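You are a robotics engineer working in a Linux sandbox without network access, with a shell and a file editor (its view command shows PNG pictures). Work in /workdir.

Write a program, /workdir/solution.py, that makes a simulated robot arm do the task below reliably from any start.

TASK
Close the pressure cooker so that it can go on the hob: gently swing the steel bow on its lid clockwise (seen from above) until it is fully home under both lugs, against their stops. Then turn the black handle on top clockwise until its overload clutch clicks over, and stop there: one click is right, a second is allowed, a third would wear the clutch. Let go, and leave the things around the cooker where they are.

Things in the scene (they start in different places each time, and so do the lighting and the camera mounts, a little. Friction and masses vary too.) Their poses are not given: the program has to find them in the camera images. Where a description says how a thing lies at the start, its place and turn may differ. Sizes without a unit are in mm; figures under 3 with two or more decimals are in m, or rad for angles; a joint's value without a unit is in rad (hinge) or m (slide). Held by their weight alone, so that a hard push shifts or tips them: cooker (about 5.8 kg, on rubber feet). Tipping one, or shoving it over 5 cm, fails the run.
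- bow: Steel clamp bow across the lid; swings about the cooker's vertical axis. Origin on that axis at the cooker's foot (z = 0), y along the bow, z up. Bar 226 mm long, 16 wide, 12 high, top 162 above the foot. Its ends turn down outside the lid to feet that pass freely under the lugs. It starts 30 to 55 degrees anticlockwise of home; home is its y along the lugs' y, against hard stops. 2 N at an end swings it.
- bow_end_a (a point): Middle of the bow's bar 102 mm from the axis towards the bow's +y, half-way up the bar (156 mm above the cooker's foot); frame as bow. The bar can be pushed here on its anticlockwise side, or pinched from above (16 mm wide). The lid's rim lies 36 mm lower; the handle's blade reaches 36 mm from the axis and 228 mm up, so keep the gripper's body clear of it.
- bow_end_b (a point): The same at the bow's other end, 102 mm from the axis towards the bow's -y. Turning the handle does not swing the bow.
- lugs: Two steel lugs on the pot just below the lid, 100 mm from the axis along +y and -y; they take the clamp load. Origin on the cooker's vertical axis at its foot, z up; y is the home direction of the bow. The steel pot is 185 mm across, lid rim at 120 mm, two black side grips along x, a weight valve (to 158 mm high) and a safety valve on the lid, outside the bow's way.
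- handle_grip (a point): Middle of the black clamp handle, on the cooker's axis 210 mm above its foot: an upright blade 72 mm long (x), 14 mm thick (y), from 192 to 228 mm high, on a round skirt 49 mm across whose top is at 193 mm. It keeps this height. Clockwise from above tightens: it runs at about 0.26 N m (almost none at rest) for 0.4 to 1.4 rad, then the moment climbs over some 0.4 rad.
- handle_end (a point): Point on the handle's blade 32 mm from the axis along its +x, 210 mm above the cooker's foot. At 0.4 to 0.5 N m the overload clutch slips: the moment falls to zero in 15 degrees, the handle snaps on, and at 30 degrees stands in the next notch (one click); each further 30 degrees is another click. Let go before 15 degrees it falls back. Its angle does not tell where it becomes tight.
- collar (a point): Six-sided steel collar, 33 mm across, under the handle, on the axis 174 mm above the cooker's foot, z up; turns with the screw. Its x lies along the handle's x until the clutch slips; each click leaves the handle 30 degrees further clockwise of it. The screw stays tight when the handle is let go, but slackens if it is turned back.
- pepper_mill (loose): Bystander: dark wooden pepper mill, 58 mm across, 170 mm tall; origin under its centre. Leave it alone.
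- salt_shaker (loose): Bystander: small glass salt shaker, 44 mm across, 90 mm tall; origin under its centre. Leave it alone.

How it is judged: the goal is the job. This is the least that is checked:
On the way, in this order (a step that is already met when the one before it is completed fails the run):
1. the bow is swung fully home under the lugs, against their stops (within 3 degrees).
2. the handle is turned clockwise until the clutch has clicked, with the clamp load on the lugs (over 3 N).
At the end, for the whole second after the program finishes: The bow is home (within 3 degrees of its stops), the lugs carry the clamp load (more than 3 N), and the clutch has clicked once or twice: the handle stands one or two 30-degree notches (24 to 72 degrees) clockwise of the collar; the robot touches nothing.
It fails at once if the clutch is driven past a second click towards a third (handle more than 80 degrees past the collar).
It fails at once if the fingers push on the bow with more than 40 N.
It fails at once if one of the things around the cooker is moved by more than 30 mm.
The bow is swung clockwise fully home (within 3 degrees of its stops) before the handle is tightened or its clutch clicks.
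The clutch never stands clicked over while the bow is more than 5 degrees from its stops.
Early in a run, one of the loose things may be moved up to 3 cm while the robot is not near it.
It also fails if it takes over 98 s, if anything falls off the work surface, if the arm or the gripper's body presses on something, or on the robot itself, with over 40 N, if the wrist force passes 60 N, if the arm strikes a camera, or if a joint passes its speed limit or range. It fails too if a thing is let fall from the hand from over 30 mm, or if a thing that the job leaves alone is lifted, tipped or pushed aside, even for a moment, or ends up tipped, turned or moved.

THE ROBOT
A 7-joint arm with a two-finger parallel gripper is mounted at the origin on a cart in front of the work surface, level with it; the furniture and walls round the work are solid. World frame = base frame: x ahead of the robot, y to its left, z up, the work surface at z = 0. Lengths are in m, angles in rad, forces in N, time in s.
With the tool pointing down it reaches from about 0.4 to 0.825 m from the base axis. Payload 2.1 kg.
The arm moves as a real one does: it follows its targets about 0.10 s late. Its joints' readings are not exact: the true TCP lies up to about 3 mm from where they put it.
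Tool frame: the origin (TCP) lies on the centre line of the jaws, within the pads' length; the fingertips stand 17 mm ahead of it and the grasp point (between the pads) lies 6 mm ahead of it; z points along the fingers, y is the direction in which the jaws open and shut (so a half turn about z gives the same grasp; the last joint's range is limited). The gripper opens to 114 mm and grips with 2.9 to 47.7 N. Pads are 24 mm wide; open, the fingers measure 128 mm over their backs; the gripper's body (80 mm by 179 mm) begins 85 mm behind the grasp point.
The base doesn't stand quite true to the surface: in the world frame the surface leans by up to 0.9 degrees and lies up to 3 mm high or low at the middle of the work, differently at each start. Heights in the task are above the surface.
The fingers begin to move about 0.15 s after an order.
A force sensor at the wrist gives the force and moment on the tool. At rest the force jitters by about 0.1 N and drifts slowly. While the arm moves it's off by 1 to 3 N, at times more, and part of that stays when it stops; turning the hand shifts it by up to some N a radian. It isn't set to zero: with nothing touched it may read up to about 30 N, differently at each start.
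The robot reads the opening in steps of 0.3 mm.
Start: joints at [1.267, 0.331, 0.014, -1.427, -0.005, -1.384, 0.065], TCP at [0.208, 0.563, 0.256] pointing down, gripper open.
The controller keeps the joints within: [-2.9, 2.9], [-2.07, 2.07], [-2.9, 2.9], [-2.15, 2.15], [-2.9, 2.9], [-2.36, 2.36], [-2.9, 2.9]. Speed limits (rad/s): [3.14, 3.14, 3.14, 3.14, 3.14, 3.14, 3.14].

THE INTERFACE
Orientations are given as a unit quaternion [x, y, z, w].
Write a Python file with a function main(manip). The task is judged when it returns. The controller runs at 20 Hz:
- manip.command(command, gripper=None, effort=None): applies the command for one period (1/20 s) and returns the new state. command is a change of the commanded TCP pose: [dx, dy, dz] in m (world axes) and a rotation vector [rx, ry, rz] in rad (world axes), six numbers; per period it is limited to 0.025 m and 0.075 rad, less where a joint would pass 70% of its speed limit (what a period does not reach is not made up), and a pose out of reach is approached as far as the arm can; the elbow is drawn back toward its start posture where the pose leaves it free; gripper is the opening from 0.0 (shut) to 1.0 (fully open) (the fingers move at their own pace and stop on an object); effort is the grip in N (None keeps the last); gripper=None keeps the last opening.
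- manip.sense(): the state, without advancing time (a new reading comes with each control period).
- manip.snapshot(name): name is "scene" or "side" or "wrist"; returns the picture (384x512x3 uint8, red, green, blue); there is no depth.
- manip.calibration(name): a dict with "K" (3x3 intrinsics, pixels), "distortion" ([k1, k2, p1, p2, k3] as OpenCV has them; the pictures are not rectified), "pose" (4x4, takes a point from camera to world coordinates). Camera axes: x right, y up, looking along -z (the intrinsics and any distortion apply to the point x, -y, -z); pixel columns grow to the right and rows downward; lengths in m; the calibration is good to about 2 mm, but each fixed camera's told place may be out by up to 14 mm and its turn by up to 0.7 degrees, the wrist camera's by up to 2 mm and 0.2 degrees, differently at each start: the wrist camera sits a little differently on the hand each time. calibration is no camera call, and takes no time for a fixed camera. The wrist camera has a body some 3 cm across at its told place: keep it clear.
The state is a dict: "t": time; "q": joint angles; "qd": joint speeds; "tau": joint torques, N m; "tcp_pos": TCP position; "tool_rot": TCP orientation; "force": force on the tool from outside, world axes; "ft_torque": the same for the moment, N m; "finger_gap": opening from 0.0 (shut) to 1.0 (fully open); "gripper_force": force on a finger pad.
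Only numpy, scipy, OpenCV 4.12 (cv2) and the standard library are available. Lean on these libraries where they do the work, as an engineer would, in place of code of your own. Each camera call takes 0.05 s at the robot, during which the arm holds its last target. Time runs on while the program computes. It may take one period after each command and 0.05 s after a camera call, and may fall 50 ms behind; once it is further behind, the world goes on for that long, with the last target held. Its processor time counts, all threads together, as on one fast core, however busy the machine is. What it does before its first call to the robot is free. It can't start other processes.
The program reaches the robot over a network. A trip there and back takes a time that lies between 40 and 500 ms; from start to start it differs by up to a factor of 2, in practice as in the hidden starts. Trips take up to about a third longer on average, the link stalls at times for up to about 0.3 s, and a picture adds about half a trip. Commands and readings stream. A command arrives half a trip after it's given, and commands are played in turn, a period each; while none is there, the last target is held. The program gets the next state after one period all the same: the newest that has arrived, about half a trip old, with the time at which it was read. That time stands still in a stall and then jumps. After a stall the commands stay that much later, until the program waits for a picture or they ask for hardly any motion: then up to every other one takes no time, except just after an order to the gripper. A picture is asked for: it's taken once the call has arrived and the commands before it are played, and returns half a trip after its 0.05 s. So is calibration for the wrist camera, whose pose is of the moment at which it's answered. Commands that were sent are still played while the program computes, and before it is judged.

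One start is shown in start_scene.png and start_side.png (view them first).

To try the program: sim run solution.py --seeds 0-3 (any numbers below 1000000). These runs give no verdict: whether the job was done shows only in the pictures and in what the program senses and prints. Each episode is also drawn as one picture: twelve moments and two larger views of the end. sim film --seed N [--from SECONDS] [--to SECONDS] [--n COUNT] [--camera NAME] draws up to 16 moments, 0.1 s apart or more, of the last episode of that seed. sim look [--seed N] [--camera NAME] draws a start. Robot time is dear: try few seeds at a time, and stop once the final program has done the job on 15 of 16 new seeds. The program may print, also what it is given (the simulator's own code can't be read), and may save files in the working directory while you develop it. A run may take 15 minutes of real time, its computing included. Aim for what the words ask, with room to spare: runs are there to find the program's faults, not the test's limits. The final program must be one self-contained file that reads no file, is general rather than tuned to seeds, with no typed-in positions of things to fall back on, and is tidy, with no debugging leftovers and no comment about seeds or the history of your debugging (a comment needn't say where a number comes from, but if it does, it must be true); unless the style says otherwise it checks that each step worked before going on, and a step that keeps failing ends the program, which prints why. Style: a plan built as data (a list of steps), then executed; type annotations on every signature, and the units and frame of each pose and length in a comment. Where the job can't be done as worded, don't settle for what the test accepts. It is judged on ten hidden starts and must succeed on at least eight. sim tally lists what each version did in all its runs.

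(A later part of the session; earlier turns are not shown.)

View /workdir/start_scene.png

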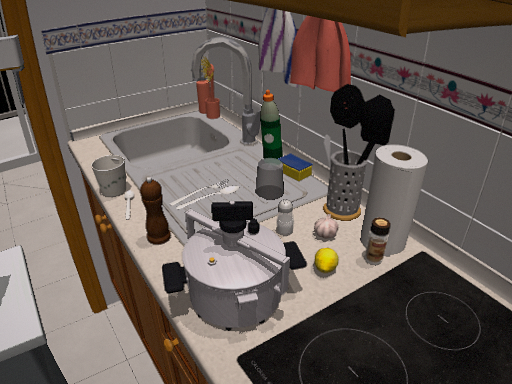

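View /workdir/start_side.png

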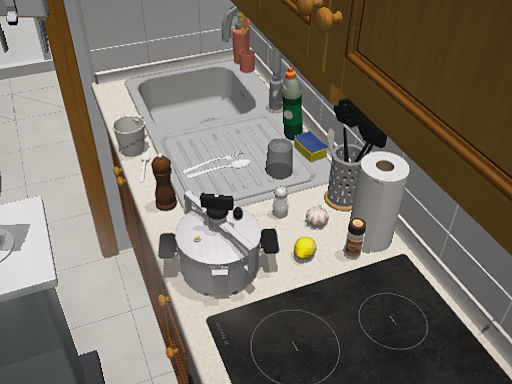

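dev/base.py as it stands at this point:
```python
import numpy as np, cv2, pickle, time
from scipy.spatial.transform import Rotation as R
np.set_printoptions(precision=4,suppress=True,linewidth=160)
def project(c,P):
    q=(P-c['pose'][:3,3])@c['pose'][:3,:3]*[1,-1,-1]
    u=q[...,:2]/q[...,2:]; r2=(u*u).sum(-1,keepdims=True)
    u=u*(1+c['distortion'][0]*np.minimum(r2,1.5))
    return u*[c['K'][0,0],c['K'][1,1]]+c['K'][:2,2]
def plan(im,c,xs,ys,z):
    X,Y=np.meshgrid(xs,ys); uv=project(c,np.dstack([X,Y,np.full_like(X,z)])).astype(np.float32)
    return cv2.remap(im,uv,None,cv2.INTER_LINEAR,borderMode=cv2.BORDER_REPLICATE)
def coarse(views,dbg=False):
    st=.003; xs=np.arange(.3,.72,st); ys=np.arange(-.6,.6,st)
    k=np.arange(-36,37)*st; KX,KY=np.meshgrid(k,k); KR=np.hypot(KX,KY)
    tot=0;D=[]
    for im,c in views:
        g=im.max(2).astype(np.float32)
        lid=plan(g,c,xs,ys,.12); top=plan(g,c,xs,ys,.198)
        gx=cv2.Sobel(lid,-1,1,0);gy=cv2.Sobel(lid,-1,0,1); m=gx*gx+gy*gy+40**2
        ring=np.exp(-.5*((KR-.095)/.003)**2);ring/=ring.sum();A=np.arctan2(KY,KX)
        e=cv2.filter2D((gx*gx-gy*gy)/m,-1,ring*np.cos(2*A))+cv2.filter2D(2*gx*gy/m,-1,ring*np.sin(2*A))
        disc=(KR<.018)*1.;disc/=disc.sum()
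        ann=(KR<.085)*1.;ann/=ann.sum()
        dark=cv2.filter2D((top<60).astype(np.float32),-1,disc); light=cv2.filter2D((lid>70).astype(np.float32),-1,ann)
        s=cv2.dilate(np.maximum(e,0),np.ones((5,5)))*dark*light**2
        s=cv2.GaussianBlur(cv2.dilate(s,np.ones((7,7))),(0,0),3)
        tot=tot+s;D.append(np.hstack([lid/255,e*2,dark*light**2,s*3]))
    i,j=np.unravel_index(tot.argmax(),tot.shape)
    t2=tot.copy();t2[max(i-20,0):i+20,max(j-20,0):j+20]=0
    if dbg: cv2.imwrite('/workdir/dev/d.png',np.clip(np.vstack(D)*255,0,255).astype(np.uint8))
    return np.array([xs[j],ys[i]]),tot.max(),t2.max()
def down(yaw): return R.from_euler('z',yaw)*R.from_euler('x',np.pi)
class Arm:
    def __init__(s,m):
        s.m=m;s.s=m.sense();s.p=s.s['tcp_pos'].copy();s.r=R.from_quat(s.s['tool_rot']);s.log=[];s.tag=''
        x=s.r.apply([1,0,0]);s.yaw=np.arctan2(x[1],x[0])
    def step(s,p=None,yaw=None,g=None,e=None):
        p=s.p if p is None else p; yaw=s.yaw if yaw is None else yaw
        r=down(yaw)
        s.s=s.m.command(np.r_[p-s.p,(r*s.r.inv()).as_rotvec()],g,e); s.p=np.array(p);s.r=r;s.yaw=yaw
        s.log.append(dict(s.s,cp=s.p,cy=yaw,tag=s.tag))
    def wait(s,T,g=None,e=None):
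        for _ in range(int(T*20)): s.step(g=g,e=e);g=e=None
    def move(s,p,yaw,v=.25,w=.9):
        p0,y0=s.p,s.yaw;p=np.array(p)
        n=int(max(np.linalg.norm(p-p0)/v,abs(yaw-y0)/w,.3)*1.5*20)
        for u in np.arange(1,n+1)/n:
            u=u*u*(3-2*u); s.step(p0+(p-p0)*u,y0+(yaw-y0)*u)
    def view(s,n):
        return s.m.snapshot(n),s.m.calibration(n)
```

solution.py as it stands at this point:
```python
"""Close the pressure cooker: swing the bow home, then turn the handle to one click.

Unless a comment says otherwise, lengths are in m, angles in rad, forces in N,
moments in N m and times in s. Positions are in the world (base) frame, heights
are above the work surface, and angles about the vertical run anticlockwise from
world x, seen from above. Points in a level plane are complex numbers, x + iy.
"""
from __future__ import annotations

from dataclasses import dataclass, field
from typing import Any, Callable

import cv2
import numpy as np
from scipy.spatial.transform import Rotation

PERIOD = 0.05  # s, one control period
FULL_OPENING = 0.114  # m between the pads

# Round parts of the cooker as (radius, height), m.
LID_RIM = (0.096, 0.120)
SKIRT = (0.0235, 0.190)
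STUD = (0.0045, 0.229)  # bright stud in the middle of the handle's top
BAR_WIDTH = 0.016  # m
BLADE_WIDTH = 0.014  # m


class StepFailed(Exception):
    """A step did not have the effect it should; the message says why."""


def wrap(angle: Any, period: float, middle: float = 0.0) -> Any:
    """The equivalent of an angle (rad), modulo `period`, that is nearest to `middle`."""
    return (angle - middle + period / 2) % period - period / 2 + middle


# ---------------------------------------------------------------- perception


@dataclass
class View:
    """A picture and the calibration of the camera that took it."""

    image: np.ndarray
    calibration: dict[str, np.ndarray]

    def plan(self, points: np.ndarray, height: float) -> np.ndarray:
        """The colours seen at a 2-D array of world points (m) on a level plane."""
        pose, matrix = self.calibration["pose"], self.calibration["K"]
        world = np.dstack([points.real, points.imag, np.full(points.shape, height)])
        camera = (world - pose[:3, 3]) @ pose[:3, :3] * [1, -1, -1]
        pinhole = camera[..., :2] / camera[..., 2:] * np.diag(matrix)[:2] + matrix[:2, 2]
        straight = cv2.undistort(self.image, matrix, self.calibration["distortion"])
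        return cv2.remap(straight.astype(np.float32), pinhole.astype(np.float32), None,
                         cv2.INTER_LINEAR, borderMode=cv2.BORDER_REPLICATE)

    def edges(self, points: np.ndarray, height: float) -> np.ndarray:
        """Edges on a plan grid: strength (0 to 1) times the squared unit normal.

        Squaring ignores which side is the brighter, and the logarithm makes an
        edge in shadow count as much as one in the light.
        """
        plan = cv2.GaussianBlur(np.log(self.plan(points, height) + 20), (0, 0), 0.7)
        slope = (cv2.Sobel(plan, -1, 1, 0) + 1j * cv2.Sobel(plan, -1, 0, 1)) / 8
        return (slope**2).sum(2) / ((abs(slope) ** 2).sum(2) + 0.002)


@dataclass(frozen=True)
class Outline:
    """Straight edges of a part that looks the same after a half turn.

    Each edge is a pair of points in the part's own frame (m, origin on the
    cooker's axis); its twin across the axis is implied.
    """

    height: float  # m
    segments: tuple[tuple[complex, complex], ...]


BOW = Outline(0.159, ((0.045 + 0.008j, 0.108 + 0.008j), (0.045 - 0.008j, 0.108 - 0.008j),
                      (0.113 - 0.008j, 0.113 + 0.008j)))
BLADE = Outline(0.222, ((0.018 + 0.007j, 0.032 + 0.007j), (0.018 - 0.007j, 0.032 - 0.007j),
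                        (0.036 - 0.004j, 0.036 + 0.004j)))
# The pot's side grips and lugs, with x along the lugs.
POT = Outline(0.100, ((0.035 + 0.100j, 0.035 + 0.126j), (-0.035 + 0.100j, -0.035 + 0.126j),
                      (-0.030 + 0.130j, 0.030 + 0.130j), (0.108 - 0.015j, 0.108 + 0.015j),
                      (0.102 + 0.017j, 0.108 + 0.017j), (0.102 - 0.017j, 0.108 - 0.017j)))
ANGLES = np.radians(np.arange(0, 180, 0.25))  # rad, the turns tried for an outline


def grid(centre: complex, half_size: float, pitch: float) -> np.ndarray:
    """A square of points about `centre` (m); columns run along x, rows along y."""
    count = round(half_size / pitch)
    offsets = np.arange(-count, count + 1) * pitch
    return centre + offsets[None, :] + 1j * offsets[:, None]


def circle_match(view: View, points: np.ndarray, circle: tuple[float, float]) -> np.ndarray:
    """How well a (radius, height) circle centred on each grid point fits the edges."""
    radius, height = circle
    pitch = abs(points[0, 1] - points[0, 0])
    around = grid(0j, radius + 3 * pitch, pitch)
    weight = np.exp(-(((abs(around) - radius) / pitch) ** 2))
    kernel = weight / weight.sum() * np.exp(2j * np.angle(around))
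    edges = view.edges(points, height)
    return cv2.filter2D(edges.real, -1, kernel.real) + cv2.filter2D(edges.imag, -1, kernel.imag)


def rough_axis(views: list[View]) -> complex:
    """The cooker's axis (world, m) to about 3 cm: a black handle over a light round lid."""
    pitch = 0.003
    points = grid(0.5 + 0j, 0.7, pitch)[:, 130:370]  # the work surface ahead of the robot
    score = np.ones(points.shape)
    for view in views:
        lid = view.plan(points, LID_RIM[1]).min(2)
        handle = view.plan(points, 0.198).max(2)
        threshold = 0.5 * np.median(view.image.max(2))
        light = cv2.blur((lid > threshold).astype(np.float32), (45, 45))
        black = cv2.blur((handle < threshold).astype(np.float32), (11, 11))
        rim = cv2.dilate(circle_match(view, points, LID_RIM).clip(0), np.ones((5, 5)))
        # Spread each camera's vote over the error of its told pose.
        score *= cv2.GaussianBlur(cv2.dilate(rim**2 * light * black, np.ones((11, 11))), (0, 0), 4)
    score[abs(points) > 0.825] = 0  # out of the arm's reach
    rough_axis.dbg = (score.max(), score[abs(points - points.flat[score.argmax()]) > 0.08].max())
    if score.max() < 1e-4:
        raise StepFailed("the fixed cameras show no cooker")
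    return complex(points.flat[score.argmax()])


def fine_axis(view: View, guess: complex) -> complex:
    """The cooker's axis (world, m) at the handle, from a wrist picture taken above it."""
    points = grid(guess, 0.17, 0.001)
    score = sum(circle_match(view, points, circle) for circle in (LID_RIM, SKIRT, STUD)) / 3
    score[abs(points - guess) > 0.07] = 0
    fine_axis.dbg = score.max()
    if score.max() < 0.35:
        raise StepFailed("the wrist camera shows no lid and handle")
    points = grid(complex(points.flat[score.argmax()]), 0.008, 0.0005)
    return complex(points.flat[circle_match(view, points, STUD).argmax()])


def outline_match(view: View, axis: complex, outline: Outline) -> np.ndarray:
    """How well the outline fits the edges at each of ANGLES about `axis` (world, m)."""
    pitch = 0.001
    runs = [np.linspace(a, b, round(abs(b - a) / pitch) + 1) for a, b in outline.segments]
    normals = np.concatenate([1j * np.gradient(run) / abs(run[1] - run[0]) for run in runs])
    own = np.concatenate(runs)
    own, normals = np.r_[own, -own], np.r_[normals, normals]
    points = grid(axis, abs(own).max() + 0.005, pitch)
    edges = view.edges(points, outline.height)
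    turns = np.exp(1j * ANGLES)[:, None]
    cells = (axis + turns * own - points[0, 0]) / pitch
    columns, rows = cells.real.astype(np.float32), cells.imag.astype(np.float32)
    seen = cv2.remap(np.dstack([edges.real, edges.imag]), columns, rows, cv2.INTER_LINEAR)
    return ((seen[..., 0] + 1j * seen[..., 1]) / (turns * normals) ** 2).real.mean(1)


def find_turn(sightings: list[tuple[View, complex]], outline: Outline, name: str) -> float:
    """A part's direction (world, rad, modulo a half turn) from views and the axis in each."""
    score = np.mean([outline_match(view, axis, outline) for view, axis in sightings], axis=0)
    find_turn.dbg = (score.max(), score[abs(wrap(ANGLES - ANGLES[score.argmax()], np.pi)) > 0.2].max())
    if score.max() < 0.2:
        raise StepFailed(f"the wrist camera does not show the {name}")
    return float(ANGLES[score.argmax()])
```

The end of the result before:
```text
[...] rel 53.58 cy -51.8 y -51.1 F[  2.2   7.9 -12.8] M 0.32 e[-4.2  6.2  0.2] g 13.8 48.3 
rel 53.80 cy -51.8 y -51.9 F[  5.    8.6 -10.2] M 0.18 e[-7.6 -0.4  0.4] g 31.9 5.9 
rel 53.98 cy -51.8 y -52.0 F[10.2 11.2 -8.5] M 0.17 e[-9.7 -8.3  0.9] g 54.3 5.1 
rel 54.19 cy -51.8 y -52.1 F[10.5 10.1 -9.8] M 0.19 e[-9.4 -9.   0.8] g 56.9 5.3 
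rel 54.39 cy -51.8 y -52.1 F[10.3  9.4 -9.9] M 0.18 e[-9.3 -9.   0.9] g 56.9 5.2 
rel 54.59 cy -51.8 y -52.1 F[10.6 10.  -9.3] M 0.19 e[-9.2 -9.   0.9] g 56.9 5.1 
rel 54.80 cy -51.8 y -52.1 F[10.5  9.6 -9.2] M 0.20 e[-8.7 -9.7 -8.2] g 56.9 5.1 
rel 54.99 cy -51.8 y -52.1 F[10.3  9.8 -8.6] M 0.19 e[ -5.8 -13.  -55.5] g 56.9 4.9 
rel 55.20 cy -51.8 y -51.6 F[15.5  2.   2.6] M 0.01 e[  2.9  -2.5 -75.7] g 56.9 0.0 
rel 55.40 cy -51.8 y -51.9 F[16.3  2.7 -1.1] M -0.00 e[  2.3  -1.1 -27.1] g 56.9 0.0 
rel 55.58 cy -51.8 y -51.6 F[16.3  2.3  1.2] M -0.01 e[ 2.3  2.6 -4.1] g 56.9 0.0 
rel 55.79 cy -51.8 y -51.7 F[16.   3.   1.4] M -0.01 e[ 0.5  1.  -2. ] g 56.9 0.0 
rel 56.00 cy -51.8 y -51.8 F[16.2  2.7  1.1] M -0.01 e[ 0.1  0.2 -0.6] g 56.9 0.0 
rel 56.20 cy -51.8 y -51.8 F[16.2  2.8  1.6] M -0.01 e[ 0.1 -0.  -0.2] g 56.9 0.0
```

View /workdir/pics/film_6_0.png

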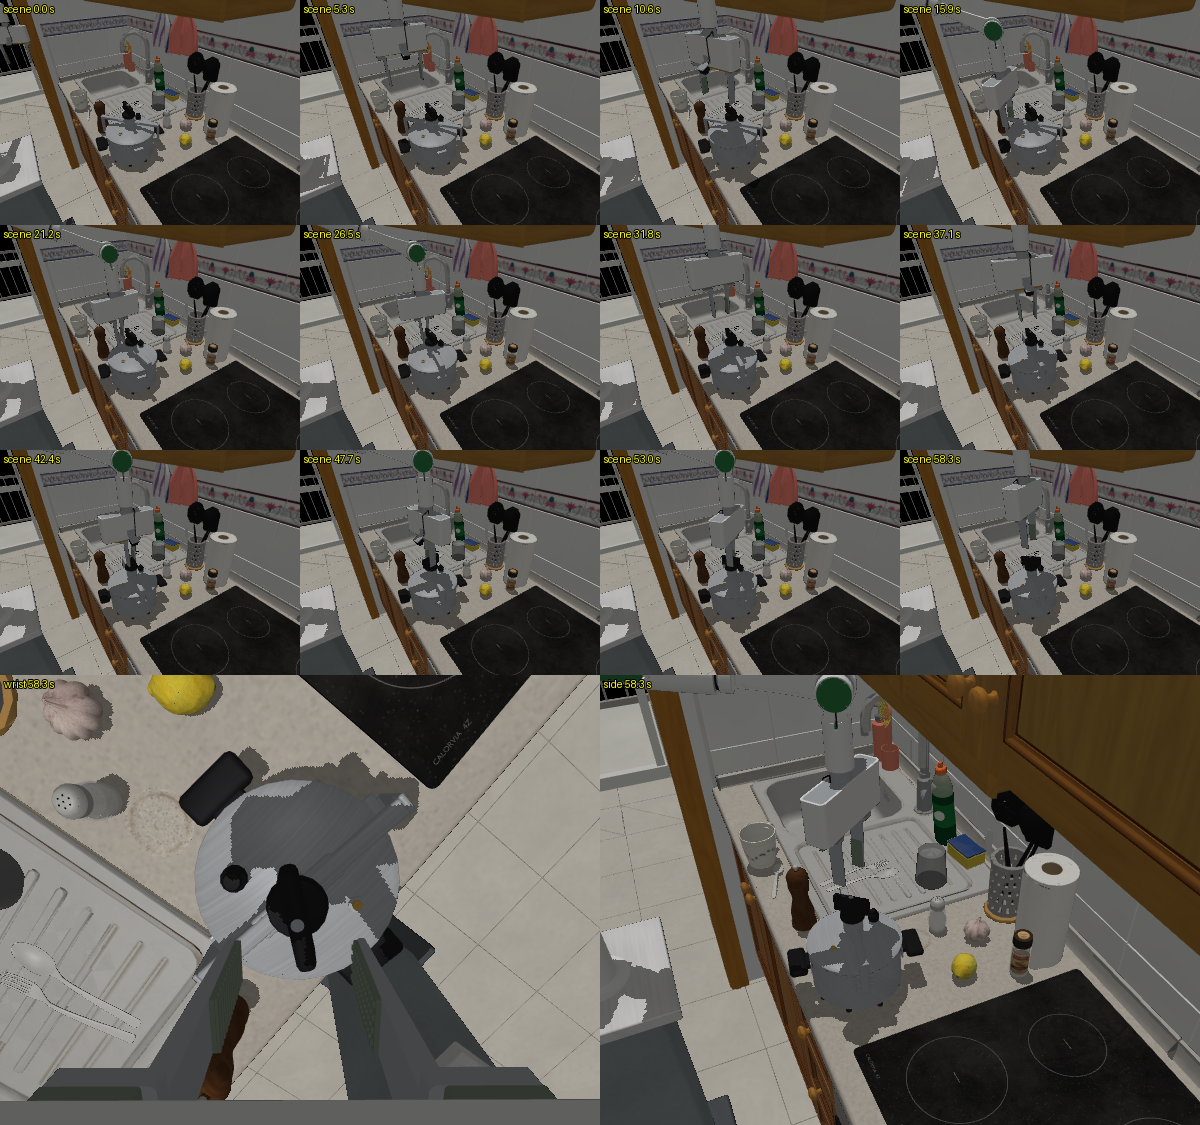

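```bash
cd /workdir; python - <<'E'
s=open('dev/percep.py').read()
s=''.join(l for l in s.splitlines(True) if '.dbg' not in l)
i=s.index('def find_turn(')
s=s[:i]+'''def find_turn(sightings: list[Sighting], outline: Outline) -> float | None:
    """A part's direction (world, rad, modulo a half turn), or None if it is not clearly seen."""
    score = np.mean([outline_match(seen.view, seen.axis, outline) for seen in sightings], axis=0)
    best = ANGLES[score.argmax()]
    rival = score[abs(wrap(ANGLES - best, np.pi)) > 0.2].max()
    return float(best) if score.max() > max(0.15, 1.2 * rival) else None


# -------------------------------------------------------------------- motion


class Hand:
    """The gripper, pointing straight down, and the pose last commanded for it."""

    def __init__(self, manip: Any) -> None:
        self.manip = manip
        self.state: dict[str, Any] = manip.sense()
        self.place = 0j  # TCP x + iy, world, m
        self.height = 0.0  # TCP z, world, m
        self.yaw = 0.0  # direction of the tool's x (the camera's side), world, rad
        self.rotation = Rotation.identity()  # tool to world
        self.anchor()

    def anchor(self) -> None:
        """Take the measured pose as the commanded one; for a hand that is free and at rest."""
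        self.place, self.height = self.measured_place(), self.state["tcp_pos"][2]
        self.yaw = self.measured_yaw()
        self.rotation = Rotation.from_quat(self.state["tool_rot"])

    def measured_place(self) -> complex:
        """TCP x + iy (world, m) as last read."""
        return complex(*self.state["tcp_pos"][:2])

    def measured_yaw(self) -> float:
        """Yaw (world, rad) as last read, on the same turn as the commanded yaw."""
        x_axis = Rotation.from_quat(self.state["tool_rot"]).apply([1, 0, 0])
        return wrap(np.arctan2(x_axis[1], x_axis[0]), 2 * np.pi, self.yaw)

    def gap(self) -> float:
        """The distance between the pads (m) as last read."""
        return self.state["finger_gap"] * FULL_OPENING

    def step(self, place: complex, height: float, yaw: float) -> None:
        """Command a pose (world; m, m, rad) for one period."""
        rotation = Rotation.from_euler("xz", [np.pi, yaw])
        shift = place - self.place
        turn = (rotation * self.rotation.inv()).as_rotvec()
        self.state = self.manip.command(np.r_[shift.real, shift.imag, height - self.height, turn])
        self.place, self.height, self.yaw, self.rotation = place, height, yaw, rotation

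    def hold(self, duration: float) -> np.ndarray:
        """Stand still for `duration` (s); returns the mean force and moment (world; N, N m)."""
        readings = []
        for _ in range(round(duration / PERIOD)):
            self.state = self.manip.command(np.zeros(6))
            readings.append(np.r_[self.state["force"], self.state["ft_torque"]])
        return np.mean(readings, axis=0)

    def settle(self, duration: float) -> None:
        """Wait until every command sent has been played, then `duration` (s) more."""
        self.manip.calibration("wrist")  # answered only after the queued commands
        self.hold(duration)

    def move(self, place: complex, height: float, yaw: float, speed: float = 0.25,
             force_limit: float = np.inf) -> None:
        """Go smoothly in a straight line to a pose (world; m, m, rad) at up to `speed` (m/s).

        Fails if the wrist force changes by more than `force_limit` (N) on the way.
        """
        place_0, height_0, yaw_0, force_0 = self.place, self.height, self.yaw, self.state["force"]
        distance = np.hypot(abs(place - place_0), height - height_0)
        count = round(1.5 * max(distance / speed, abs(yaw - yaw_0) / MAX_YAW_RATE, 0.3) / PERIOD)
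        for time in np.arange(1, count + 1) / count:
            share = time**2 * (3 - 2 * time)
            self.step(place_0 + share * (place - place_0), height_0 + share * (height - height_0),
                      yaw_0 + share * (yaw - yaw_0))
            if np.linalg.norm(self.state["force"] - force_0) > force_limit:
                raise StepFailed("the hand ran into something")

    def order_jaws(self, gap: float, effort: float | None = None) -> None:
        """Send the jaws towards `gap` (m) with a grip of `effort` (N), without waiting."""
        self.state = self.manip.command(np.zeros(6), gap / FULL_OPENING, effort)

    def wait_until(self, condition: Callable[[], bool], complaint: str) -> None:
        """Stand still until `condition` holds; fails with `complaint` after 3 s."""
        for _ in range(round(3.0 / PERIOD)):
            if condition():
                return
            self.hold(PERIOD)
        raise StepFailed(complaint)

    def grip(self, width: float, effort: float, name: str) -> None:
        """Close on a part `width` (m) thick with `effort` (N), and check that it is there."""
        self.order_jaws(0.0, effort)
        self.wait_until(lambda: self.gap() < width + 0.004, f"the jaws did not close on the {name}")
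        self.hold(0.4)
        if self.gap() < width - 0.004:
            raise StepFailed(f"the jaws missed the {name}")

    def release(self) -> None:
        """Open the jaws to the straddling gap, and check that they got there."""
        self.order_jaws(STRADDLE_GAP)
        self.wait_until(lambda: self.gap() > STRADDLE_GAP - 0.003, "the jaws did not open")

    def view(self, camera: str) -> View:
        """A picture from the named camera, with its calibration."""
        return View(self.manip.snapshot(camera), self.manip.calibration(camera))


# --------------------------------------------------------------------- steps


@dataclass
class Job:
    """The hand and what has been found out about the cooker."""

    hand: Hand
    axis: complex = 0j  # the cooker's axis, world, m
    bow: float = 0.0  # direction from the axis to the bow's end nearer the robot, world, rad
    home: float = 0.0  # the same with the bow against its stops
    slip: float = 0.0  # the hand's yaw at which the clutch gave way, world, rad
    sightings: list[Sighting] = field(default_factory=list)


def look(job: Job, yaw: float) -> Sighting:
    """Photograph the cooker from above with the hand at `yaw` (world, rad)."""
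    hand = job.hand
    hand.move(job.axis - LOOK_SETBACK * np.exp(1j * yaw) - CUPBOARD_SETBACK, LOOK_HEIGHT, yaw)
    hand.settle(0.7)
    view = hand.view("wrist")
    hand.hold(PERIOD)
    hand.anchor()
    return Sighting(view, fine_axis(view, job.axis))


def lower_onto(hand: Hand, place: complex, height: float, yaw: float) -> None:
    """Bring the open jaws down around a part, to a TCP pose (world; m, m, rad)."""
    hand.order_jaws(STRADDLE_GAP)
    hand.move(place, CLEAR_HEIGHT, yaw)
    hand.settle(0.2)
    free = hand.hold(0.2)
    hand.move(place, height, yaw, speed=0.08, force_limit=BUMP_FORCE)
    hand.settle(0.2)
    if np.linalg.norm((hand.hold(0.2) - free)[:3]) > BUMP_FORCE:
        raise StepFailed("the fingers came down on something")


def bow_pose(job: Job, angle: float) -> tuple[complex, float, float]:
    """TCP place, height and yaw (world; m, m, rad) that pinch the bow's end at `angle`."""
    return job.axis + PINCH_RADIUS * np.exp(1j * angle), PINCH_HEIGHT, angle - np.pi


def withdraw(job: Job) -> None:
    """Let go and lift the hand clear of the cooker, drawing back from the wall cupboard."""
    hand = job.hand
    if hand.height < CLEAR_HEIGHT - 0.005:
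        hand.release()
        hand.hold(0.3)
        hand.move(hand.place, min(hand.height + 0.04, CLEAR_HEIGHT), hand.yaw, speed=0.12)
        hand.move(hand.place - 2 * CUPBOARD_SETBACK, LOOK_HEIGHT, hand.yaw)


def find_cooker(job: Job) -> None:
    """Place the cooker roughly with the two fixed cameras."""
    job.axis = rough_axis([job.hand.view("scene"), job.hand.view("side")])


def travel(job: Job) -> None:
    """Go half-way round to the cooker, keeping off both the robot's base and the cupboard."""
    hand = job.hand
    bearing = (np.angle(hand.place) + np.angle(job.axis)) / 2
    place = TRAVEL_RADIUS * np.exp(1j * bearing)
    hand.move(place, LOOK_HEIGHT, np.pi / 2, speed=0.3)
    hand.wait_until(lambda: abs(hand.measured_place() - place) < 0.05, "the arm did not follow")


def survey(job: Job) -> None:
    """Find the axis, the bow and its home from two wrist views with different shadows."""
    job.sightings = []
    for yaw in (np.pi / 2, 0.0):
        job.sightings.append(look(job, yaw))
        job.axis = np.mean([seen.axis for seen in job.sightings])
    lugs, bow = find_turn(job.sightings, POT), find_turn(job.sightings, BOW)
    if lugs is None or bow is None:
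        raise StepFailed("the wrist camera does not show both the bow and the lugs")
    swing = wrap(bow - lugs, np.pi)
    if not np.radians(-4) < swing < np.radians(62):
        raise StepFailed(f"the bow seems to stand {np.degrees(swing):.0f} degrees from home")
    job.home = wrap(lugs, np.pi, np.angle(-job.axis) % (2 * np.pi) - 0.4)
    job.bow = job.home + swing


def seat_bow(job: Job) -> None:
    """Creep the pinched bow on clockwise until the force shows that it has met its stops."""
    hand = job.hand
    clockwise = -1j * np.exp(1j * job.home)
    resistance = []  # N, against the swing, with the sensor's offset still in it
    while job.bow > job.home - SEAT_MARGIN:
        job.bow -= CREEP_RATE * PERIOD
        hand.step(*bow_pose(job, job.bow))
        resistance.append(-(complex(*hand.state["force"][:2]) / clockwise).real)
        if len(resistance) > 20 and np.median(resistance[-5:]) > np.median(resistance) + SEAT_FORCE:
            reached = wrap(np.angle(hand.measured_place() - job.axis) - job.home, 2 * np.pi)
            if abs(reached) > np.radians(4):
                raise StepFailed(f"the bow stuck {np.degrees(reached):.0f} degrees from home")
            return
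    raise StepFailed("the bow met no stop")


def check_bow(job: Job, seen: Sighting) -> None:
    """Fail if the picture shows the bow off home; in deep shadow the felt stop has to do."""
    bow = find_turn([seen], BOW)
    if bow is not None and abs(off := np.degrees(wrap(bow - job.home, np.pi))) > 3:
        raise StepFailed(f"the bow stands {off:.1f} degrees from home")


def swing_bow(job: Job) -> None:
    """Pinch the bow's near end lightly, swing it against its stops, let go and look."""
    hand = job.hand
    lower_onto(hand, *bow_pose(job, job.bow))
    hand.grip(BAR_WIDTH, PINCH_EFFORT, "bow")
    near_home = min(job.bow, job.home + CREEP_FROM)
    for angle in np.arange(job.bow, near_home, -SWING_RATE * PERIOD):
        hand.step(*bow_pose(job, angle))
    job.bow = near_home
    seat_bow(job)
    withdraw(job)
    seen = look(job, -np.pi / 2)
    check_bow(job, seen)
    # Between views half a turn apart, the error of the camera's mount cancels.
    job.sightings = [job.sightings[0], seen]
    job.axis = np.mean([each.axis for each in job.sightings])


def reach_handle(job: Job) -> None:
    """Straddle the blade, with the last joint wound back far enough for the whole turn."""
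    hand = job.hand
    blade = find_turn(job.sightings, BLADE)
    if blade is None:
        raise StepFailed("the wrist camera does not show the handle's blade")
    # The last joint's angle grows as the yaw falls; centre the longest turn in its range.
    yaw = wrap(blade, np.pi, hand.yaw + hand.state["q"][6] + LONGEST_TURN / 2)
    lower_onto(hand, job.axis, HANDLE_HEIGHT, yaw)


def turn_handle(job: Job) -> None:
    """Turn clockwise until the moment collapses at the clutch, then on into the next notch."""
    hand = job.hand
    offset = hand.hold(0.3)[5]
    hand.grip(BLADE_WIDTH, HANDLE_EFFORT, "handle")
    end = hand.yaw - LONGEST_TURN
    moments: list[float] = []  # N m, against the turn
    peak, clicked = 0.0, False
    while hand.yaw > end:
        read_at = hand.state["t"]
        # The screw decides where the axis is: give way to it sideways.
        place = hand.place + (hand.measured_place() - hand.place) * PERIOD / YIELD_TIME
        hand.step(place, hand.height, hand.yaw - TURN_RATE * PERIOD)
        if abs(hand.gap() - BLADE_WIDTH) > 0.008:
            raise StepFailed("the handle slipped in the jaws")
        # The moment also falls when a stall of the link halts the hand: skip such readings.
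        if clicked or hand.state["t"] == read_at or hand.state["qd"][6] < 0.4 * TURN_RATE:
            continue
        moments.append(hand.state["ft_torque"][2] - offset)
        moment = np.median(moments[-3:])
        if moment > JAM_MOMENT:
            raise StepFailed(f"the handle is jammed at {moment:.2f} N m")
        if moment > peak:
            peak, job.slip = moment, hand.measured_yaw()
        elif peak > TIGHT_MOMENT and moment < peak - SLIP_DROP:
            clicked, end = True, hand.measured_yaw() - FOLLOW_THROUGH
    if not clicked:
        raise StepFailed("the clutch was not felt to slip within the longest possible turn")
    hand.settle(0.3)


def confirm(job: Job) -> None:
    """Check from above that the handle has stayed beyond its slip and the bow is home."""
    seen = look(job, job.hand.yaw)
    check_bow(job, seen)
    blade = find_turn([seen], BLADE)
    if blade is None:
        raise StepFailed("the wrist camera does not show the handle's blade")
    beyond = np.degrees(wrap(job.slip - blade, np.pi))
    if not 8 < beyond < 70:
        raise StepFailed(f"the handle stands {beyond:.0f} degrees past where the clutch slipped")
    print(f"Closed: bow home, handle {beyond:.0f} degrees past where the clutch slipped.")


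# ---------------------------------------------------------------------- plan


@dataclass(frozen=True)
class Step:
    """One step of the plan. Its action raises StepFailed unless it has worked."""

    name: str
    action: Callable[[Job], None]
    tries: int = 1
    before_retry: tuple[Callable[[Job], None], ...] = ()


PLAN = [
    Step("find the cooker", find_cooker, tries=3),
    Step("travel to the cooker", travel),
    Step("survey the cooker", survey, tries=2),
    Step("swing the bow home", swing_bow, tries=2, before_retry=(survey,)),
    Step("reach for the handle", reach_handle, tries=2, before_retry=(survey,)),
    Step("turn the handle to one click", turn_handle),  # once only, to spare the clutch
    Step("let go", withdraw, tries=2),
    Step("confirm that the cooker is closed", confirm, tries=2),
]


def execute(step: Step, job: Job) -> bool:
    """Run a step until it works or its tries are used up, backing off after each failure."""
    for attempt in range(step.tries):
        try:
            for action in (*(step.before_retry if attempt else ()), step.action):
                action(job)
            return True
        except StepFailed as failure:
            print(f"Could not {step.name} (try {attempt + 1} of {step.tries}): {failure}.")
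            with suppress(StepFailed):
                withdraw(job)
    return False


def main(manip: Any) -> None:
    """Carry out the plan, and stop at a step that keeps failing."""
    job = Job(Hand(manip))
    for step in PLAN:
        if not execute(step, job):
            print(f"Stopped: could not {step.name}.")
            return
'''
s=s.replace('from dataclasses','from contextlib import suppress\nfrom dataclasses')
s=s.replace('''BLADE_WIDTH = 0.014  # m
''','''BLADE_WIDTH = 0.014  # m

# Moving about.
MAX_YAW_RATE = 1.2  # rad/s
TRAVEL_RADIUS = 0.5  # m from the base axis
LOOK_HEIGHT = 0.29  # m, TCP; the gripper's body stays below the wall cupboard
LOOK_SETBACK = 0.045  # m, TCP behind the axis along the tool's x, to centre the picture
CUPBOARD_SETBACK = 0.015  # m along world -x, away from the wall cupboard
CLEAR_HEIGHT = 0.265  # m, TCP; the fingertips pass 20 mm above the handle
STRADDLE_GAP = 0.044  # m between the pads
BUMP_FORCE = 10.0  # N

# Swinging the bow.
PINCH_RADIUS = 0.098  # m from the axis; the fingers stay inside the bow's own sweep
PINCH_HEIGHT = 0.157  # m, TCP; the fingertips are 10 mm below the bar
PINCH_EFFORT = 4.0  # N
SWING_RATE = 0.25  # rad/s
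CREEP_RATE = 0.025  # rad/s
CREEP_FROM = np.radians(4.5)  # rad before home
SEAT_MARGIN = np.radians(7)  # rad commanded past home before giving up
SEAT_FORCE = 3.0  # N above the force that swings the bow

# Turning the handle.
HANDLE_HEIGHT = 0.223  # m, TCP; the fingertips are 13 mm above the skirt
HANDLE_EFFORT = 42.0  # N
TURN_RATE = 0.22  # rad/s
LONGEST_TURN = 2.45  # rad: free run, climb and one click
YIELD_TIME = 1.0  # s, time constant of giving way sideways
TIGHT_MOMENT = 0.32  # N m, between the running moment and the clutch's
SLIP_DROP = 0.25  # N m below the peak
JAM_MOMENT = 0.9  # N m
FOLLOW_THROUGH = np.radians(19)  # rad turned on after the drop
''')
s=s.replace('''@dataclass(frozen=True)
class Outline:''','''@dataclass(frozen=True)
class Sighting:
    """A wrist picture of the cooker and where it puts the axis (world, m)."""

    view: View
    axis: complex


@dataclass(frozen=True)
class Outline:''')
open('solution.py','w').write(s)
E
cat > dev/run.py <<'E'
import sys,time,pickle; sys.path.insert(0,'/workdir')
import numpy as np, solution as S
class P:
    def __init__(s,m): s.m=m;s.log=[];s.views=[];s.job=None;s.tag=''
    def __getattr__(s,n): return getattr(s.m,n)
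    def command(s,*a):
        st=s.m.command(*a);h=s.job.hand
        f=sys._getframe(1);names=[]
        while f: names.append(f.f_code.co_name);f=f.f_back
        s.log.append(dict(st,cp=h.place,cz=h.height,cy=h.yaw,tag=names[:5]));return st
def main(m):
    p=P(m);ex=S.execute;ov=S.Hand.view;ft=S.find_turn
    def view(h,n): v=ov(h,n);p.views.append((n,v.image,v.calibration));return v
    def execute(step,job):
        p.job=job;r=ex(step,job);print(f"{job.hand.state['t']:.1f} {step.name} {job.axis:.4f} bow {np.degrees(job.bow):.1f} home {np.degrees(job.home):.1f} slip {np.degrees(job.slip):.1f} yaw {np.degrees(job.hand.yaw):.1f} q7 {job.hand.state['q'][6]:.2f}") if step.name[:2] in('fi','su','sw','re','tu') else 0;return r
    def find(s,o):
        r=ft(s,o);T.append(None if r is None else round(np.degrees(r).item(),1));return r
    T=[];S.execute=execute;S.Hand.view=view;S.find_turn=find
    S.main(p);print(T)
    S.execute=ex;S.Hand.view=ov;S.find_turn=ft
    n='/workdir/dev/r_%d.pkl'%(time.time()*100);print(n)
    pickle.dump(dict(log=p.log,views=p.views,axis=p.job.axis,home=p.job.home,slip=p.job.slip),open(n,'wb'))
E
cat > dev/plot.py <<'E'
import sys,glob,pickle,cv2,numpy as np
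from scipy.spatial.transform import Rotation as R
fs=sorted(glob.glob('/workdir/dev/r_*.pkl'))[-int(sys.argv[1]):];rows=[]
def pl(x,ys,xr,yr,gx,gy,title,w=600,h=240):
    im=np.full((h,w,3),255,np.uint8);X=lambda v:((np.asarray(v)-xr[0])/(xr[1]-xr[0])*w).astype(int);Y=lambda v:(h-(np.asarray(v)-yr[0])/(yr[1]-yr[0])*h).astype(int)
    for g in np.arange(np.ceil(xr[0]/gx)*gx,xr[1],gx): cv2.line(im,(int(X(g)),0),(int(X(g)),h),(225,)*3);cv2.putText(im,'%g'%g,(int(X(g)),h-3),0,.35,(0,0,0))
    for g in np.arange(np.ceil(yr[0]/gy)*gy,yr[1],gy): cv2.line(im,(0,int(Y(g))),(w,int(Y(g))),(225,)*3);cv2.putText(im,'%.2g'%g,(0,int(Y(g))),0,.35,(0,0,0))
    for y,c in zip(ys,[(0,0,220),(0,150,0),(220,0,0),(0,0,0)]): cv2.polylines(im,[np.c_[X(x),Y(y)].astype(np.int32)],False,c,1,cv2.LINE_AA)
    cv2.putText(im,title,(40,12),0,.45,(0,0,0));cv2.rectangle(im,(0,0),(w-1,h-1),(0,0,0));return im
for f in fs:
    d=pickle.load(open(f,'rb'));L=d['log'];A=lambda L,k:np.array([l[k] for l in L])
    ix=[i for i,l in enumerate(L) if 'seat_bow' in l['tag']];B=L[ix[0]-75:ix[-1]+35];t=A(B,'t')-L[ix[0]]['t'];F=A(B,'force')-B[0]['force'];F2=(F[:,0]+1j*F[:,1])/np.exp(1j*d['home'])
    P=A(B,'tcp_pos');a=np.degrees(np.angle((P[:,0]+1j*P[:,1]-d['axis'])/np.exp(1j*d['home'])))
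    i1=pl(t,[F2.imag,F2.real,F[:,2],a],(-4,9),(-8,16),1,4,f[-10:]+' bow: tang(r) rad(g) z(b) ang(k)')
    H=[l for l in L if 'turn_handle' in l['tag']]
    if not H: rows.append(np.hstack([i1,i1*0,i1*0]));continue
    x=R.from_quat(A(H,'tool_rot')).apply([1,0,0]);y=np.degrees(np.unwrap(np.arctan2(x[:,1],x[:,0])));y=y[0]-y
    M=A(H,'ft_torque')[:,2];M-=M[:5].mean();F=A(H,'force');F-=F[:5].mean(0);P=A(H,'tcp_pos');P=(P-P[0])*1e3
    rows.append(np.hstack([i1,pl(y,[M,A(H,'qd')[:,6]],(-5,145),(-.3,.7),10,.1,'moment, qd'),pl(y,[P[:,0],P[:,1],F[:,2],(A(H,'finger_gap')*114-14)],(-5,145),(-6,6),10,2,'dx dy Fz gap')]))
cv2.imwrite('/workdir/dev/d.png',np.vstack(rows))
E
sim run dev/run.py --seeds 0-2; python dev/plot.py 3
```

View /workdir/dev/d.png

```text
seed 0: ran (52.89 s, 1.1 s of it while the program computed)
  peaks (forces smoothed over 0.04 s; joint_speed as a share of its limit): {'wrist_N': 9.63, 'joint_speed': 0.51}
  printed:
    0.0 find the cooker 0.5030-0.2130j bow 0.0 home 0.0 slip 0.0 yaw 69.8 q7 0.07
    10.9 survey the cooker 0.5095-0.2342j bow 132.5 home 80.8 slip 0.0 yaw 0.0 q7 -0.44
    28.9 swing the bow home 0.5103-0.2331j bow 78.0 home 80.8 slip 0.0 yaw -90.0 q7 1.27
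    35.2 reach for the handle 0.5103-0.2331j bow 78.0 home 80.8 slip 0.0 yaw 88.0 q7 -1.88
    47.6 turn the handle to one click 0.5103-0.2331j bow 78.0 home 80.8 slip -17.1 yaw -45.0 q7 0.40
    Closed: bow home, handle 22 degrees past where the clutch slipped.
    [80.8, 132.5, 81.0, 88.0, 79.0, 140.8]
    /workdir/dev/r_179921713317.pkl
seed 1: ran (51.97 s, 0.83 s of it while the program computed)
  peaks (forces smoothed over 0.04 s; joint_speed as a share of its limit): {'wrist_N': 9.81, 'joint_speed': 0.56}
  printed:
    0.0 find the cooker 0.5150-0.2550j bow 0.0 home 0.0 slip 0.0 yaw 69.8 q7 0.07
    11.8 survey the cooker 0.5368-0.2555j bow 138.7 home 107.3 slip 0.0 yaw -0.0 q7 -0.46
    29.2 swing the bow home 0.5381-0.2552j bow 103.9 home 107.3 slip 0.0 yaw -90.0 q7 1.24
    35.2 reach for the handle 0.5381-0.2552j bow 103.9 home 107.3 slip 0.0 yaw 74.2 q7 -1.65
    46.2 turn the handle to one click 0.5381-0.2552j bow 103.9 home 107.3 slip -9.7 yaw -36.0 q7 0.22
    Closed: bow home, handle 20 degrees past where the clutch slipped.
    [107.3, 138.8, 107.3, 74.2, 107.3, 150.0]
    /workdir/dev/r_179921713143.pkl
seed 2: ran (49.58 s, 0.68 s of it while the program computed)
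  peaks (forces smoothed over 0.04 s; joint_speed as a share of its limit): {'wrist_N': 8.56, 'joint_speed': 0.43}
  printed:
    0.0 find the cooker 0.5660-0.2550j bow 0.0 home 0.0 slip 0.0 yaw 69.8 q7 0.07
    11.0 survey the cooker 0.5803-0.2530j bow 118.7 home 74.0 slip 0.0 yaw 0.0 q7 -0.43
    28.6 swing the bow home 0.5809-0.2518j bow 71.7 home 74.0 slip 0.0 yaw -90.0 q7 1.29
    34.4 reach for the handle 0.5809-0.2518j bow 71.7 home 74.0 slip 0.0 yaw 66.8 q7 -1.47
    44.3 turn the handle to one click 0.5809-0.2518j bow 71.7 home 74.0 slip -1.6 yaw -33.5 q7 0.22
    Closed: bow home, handle 25 degrees past where the clutch slipped.
    [74.0, 118.7, 74.2, 66.8, 74.2, 153.2]
    /workdir/dev/r_179921713079.pkl
seed 0 drawn, picture: /workdir/pics/film_9_0.png
seed 1 drawn, picture: /workdir/pics/film_9_1.png
seed 2 drawn, picture: /workdir/pics/film_9_2.png
3 run
```

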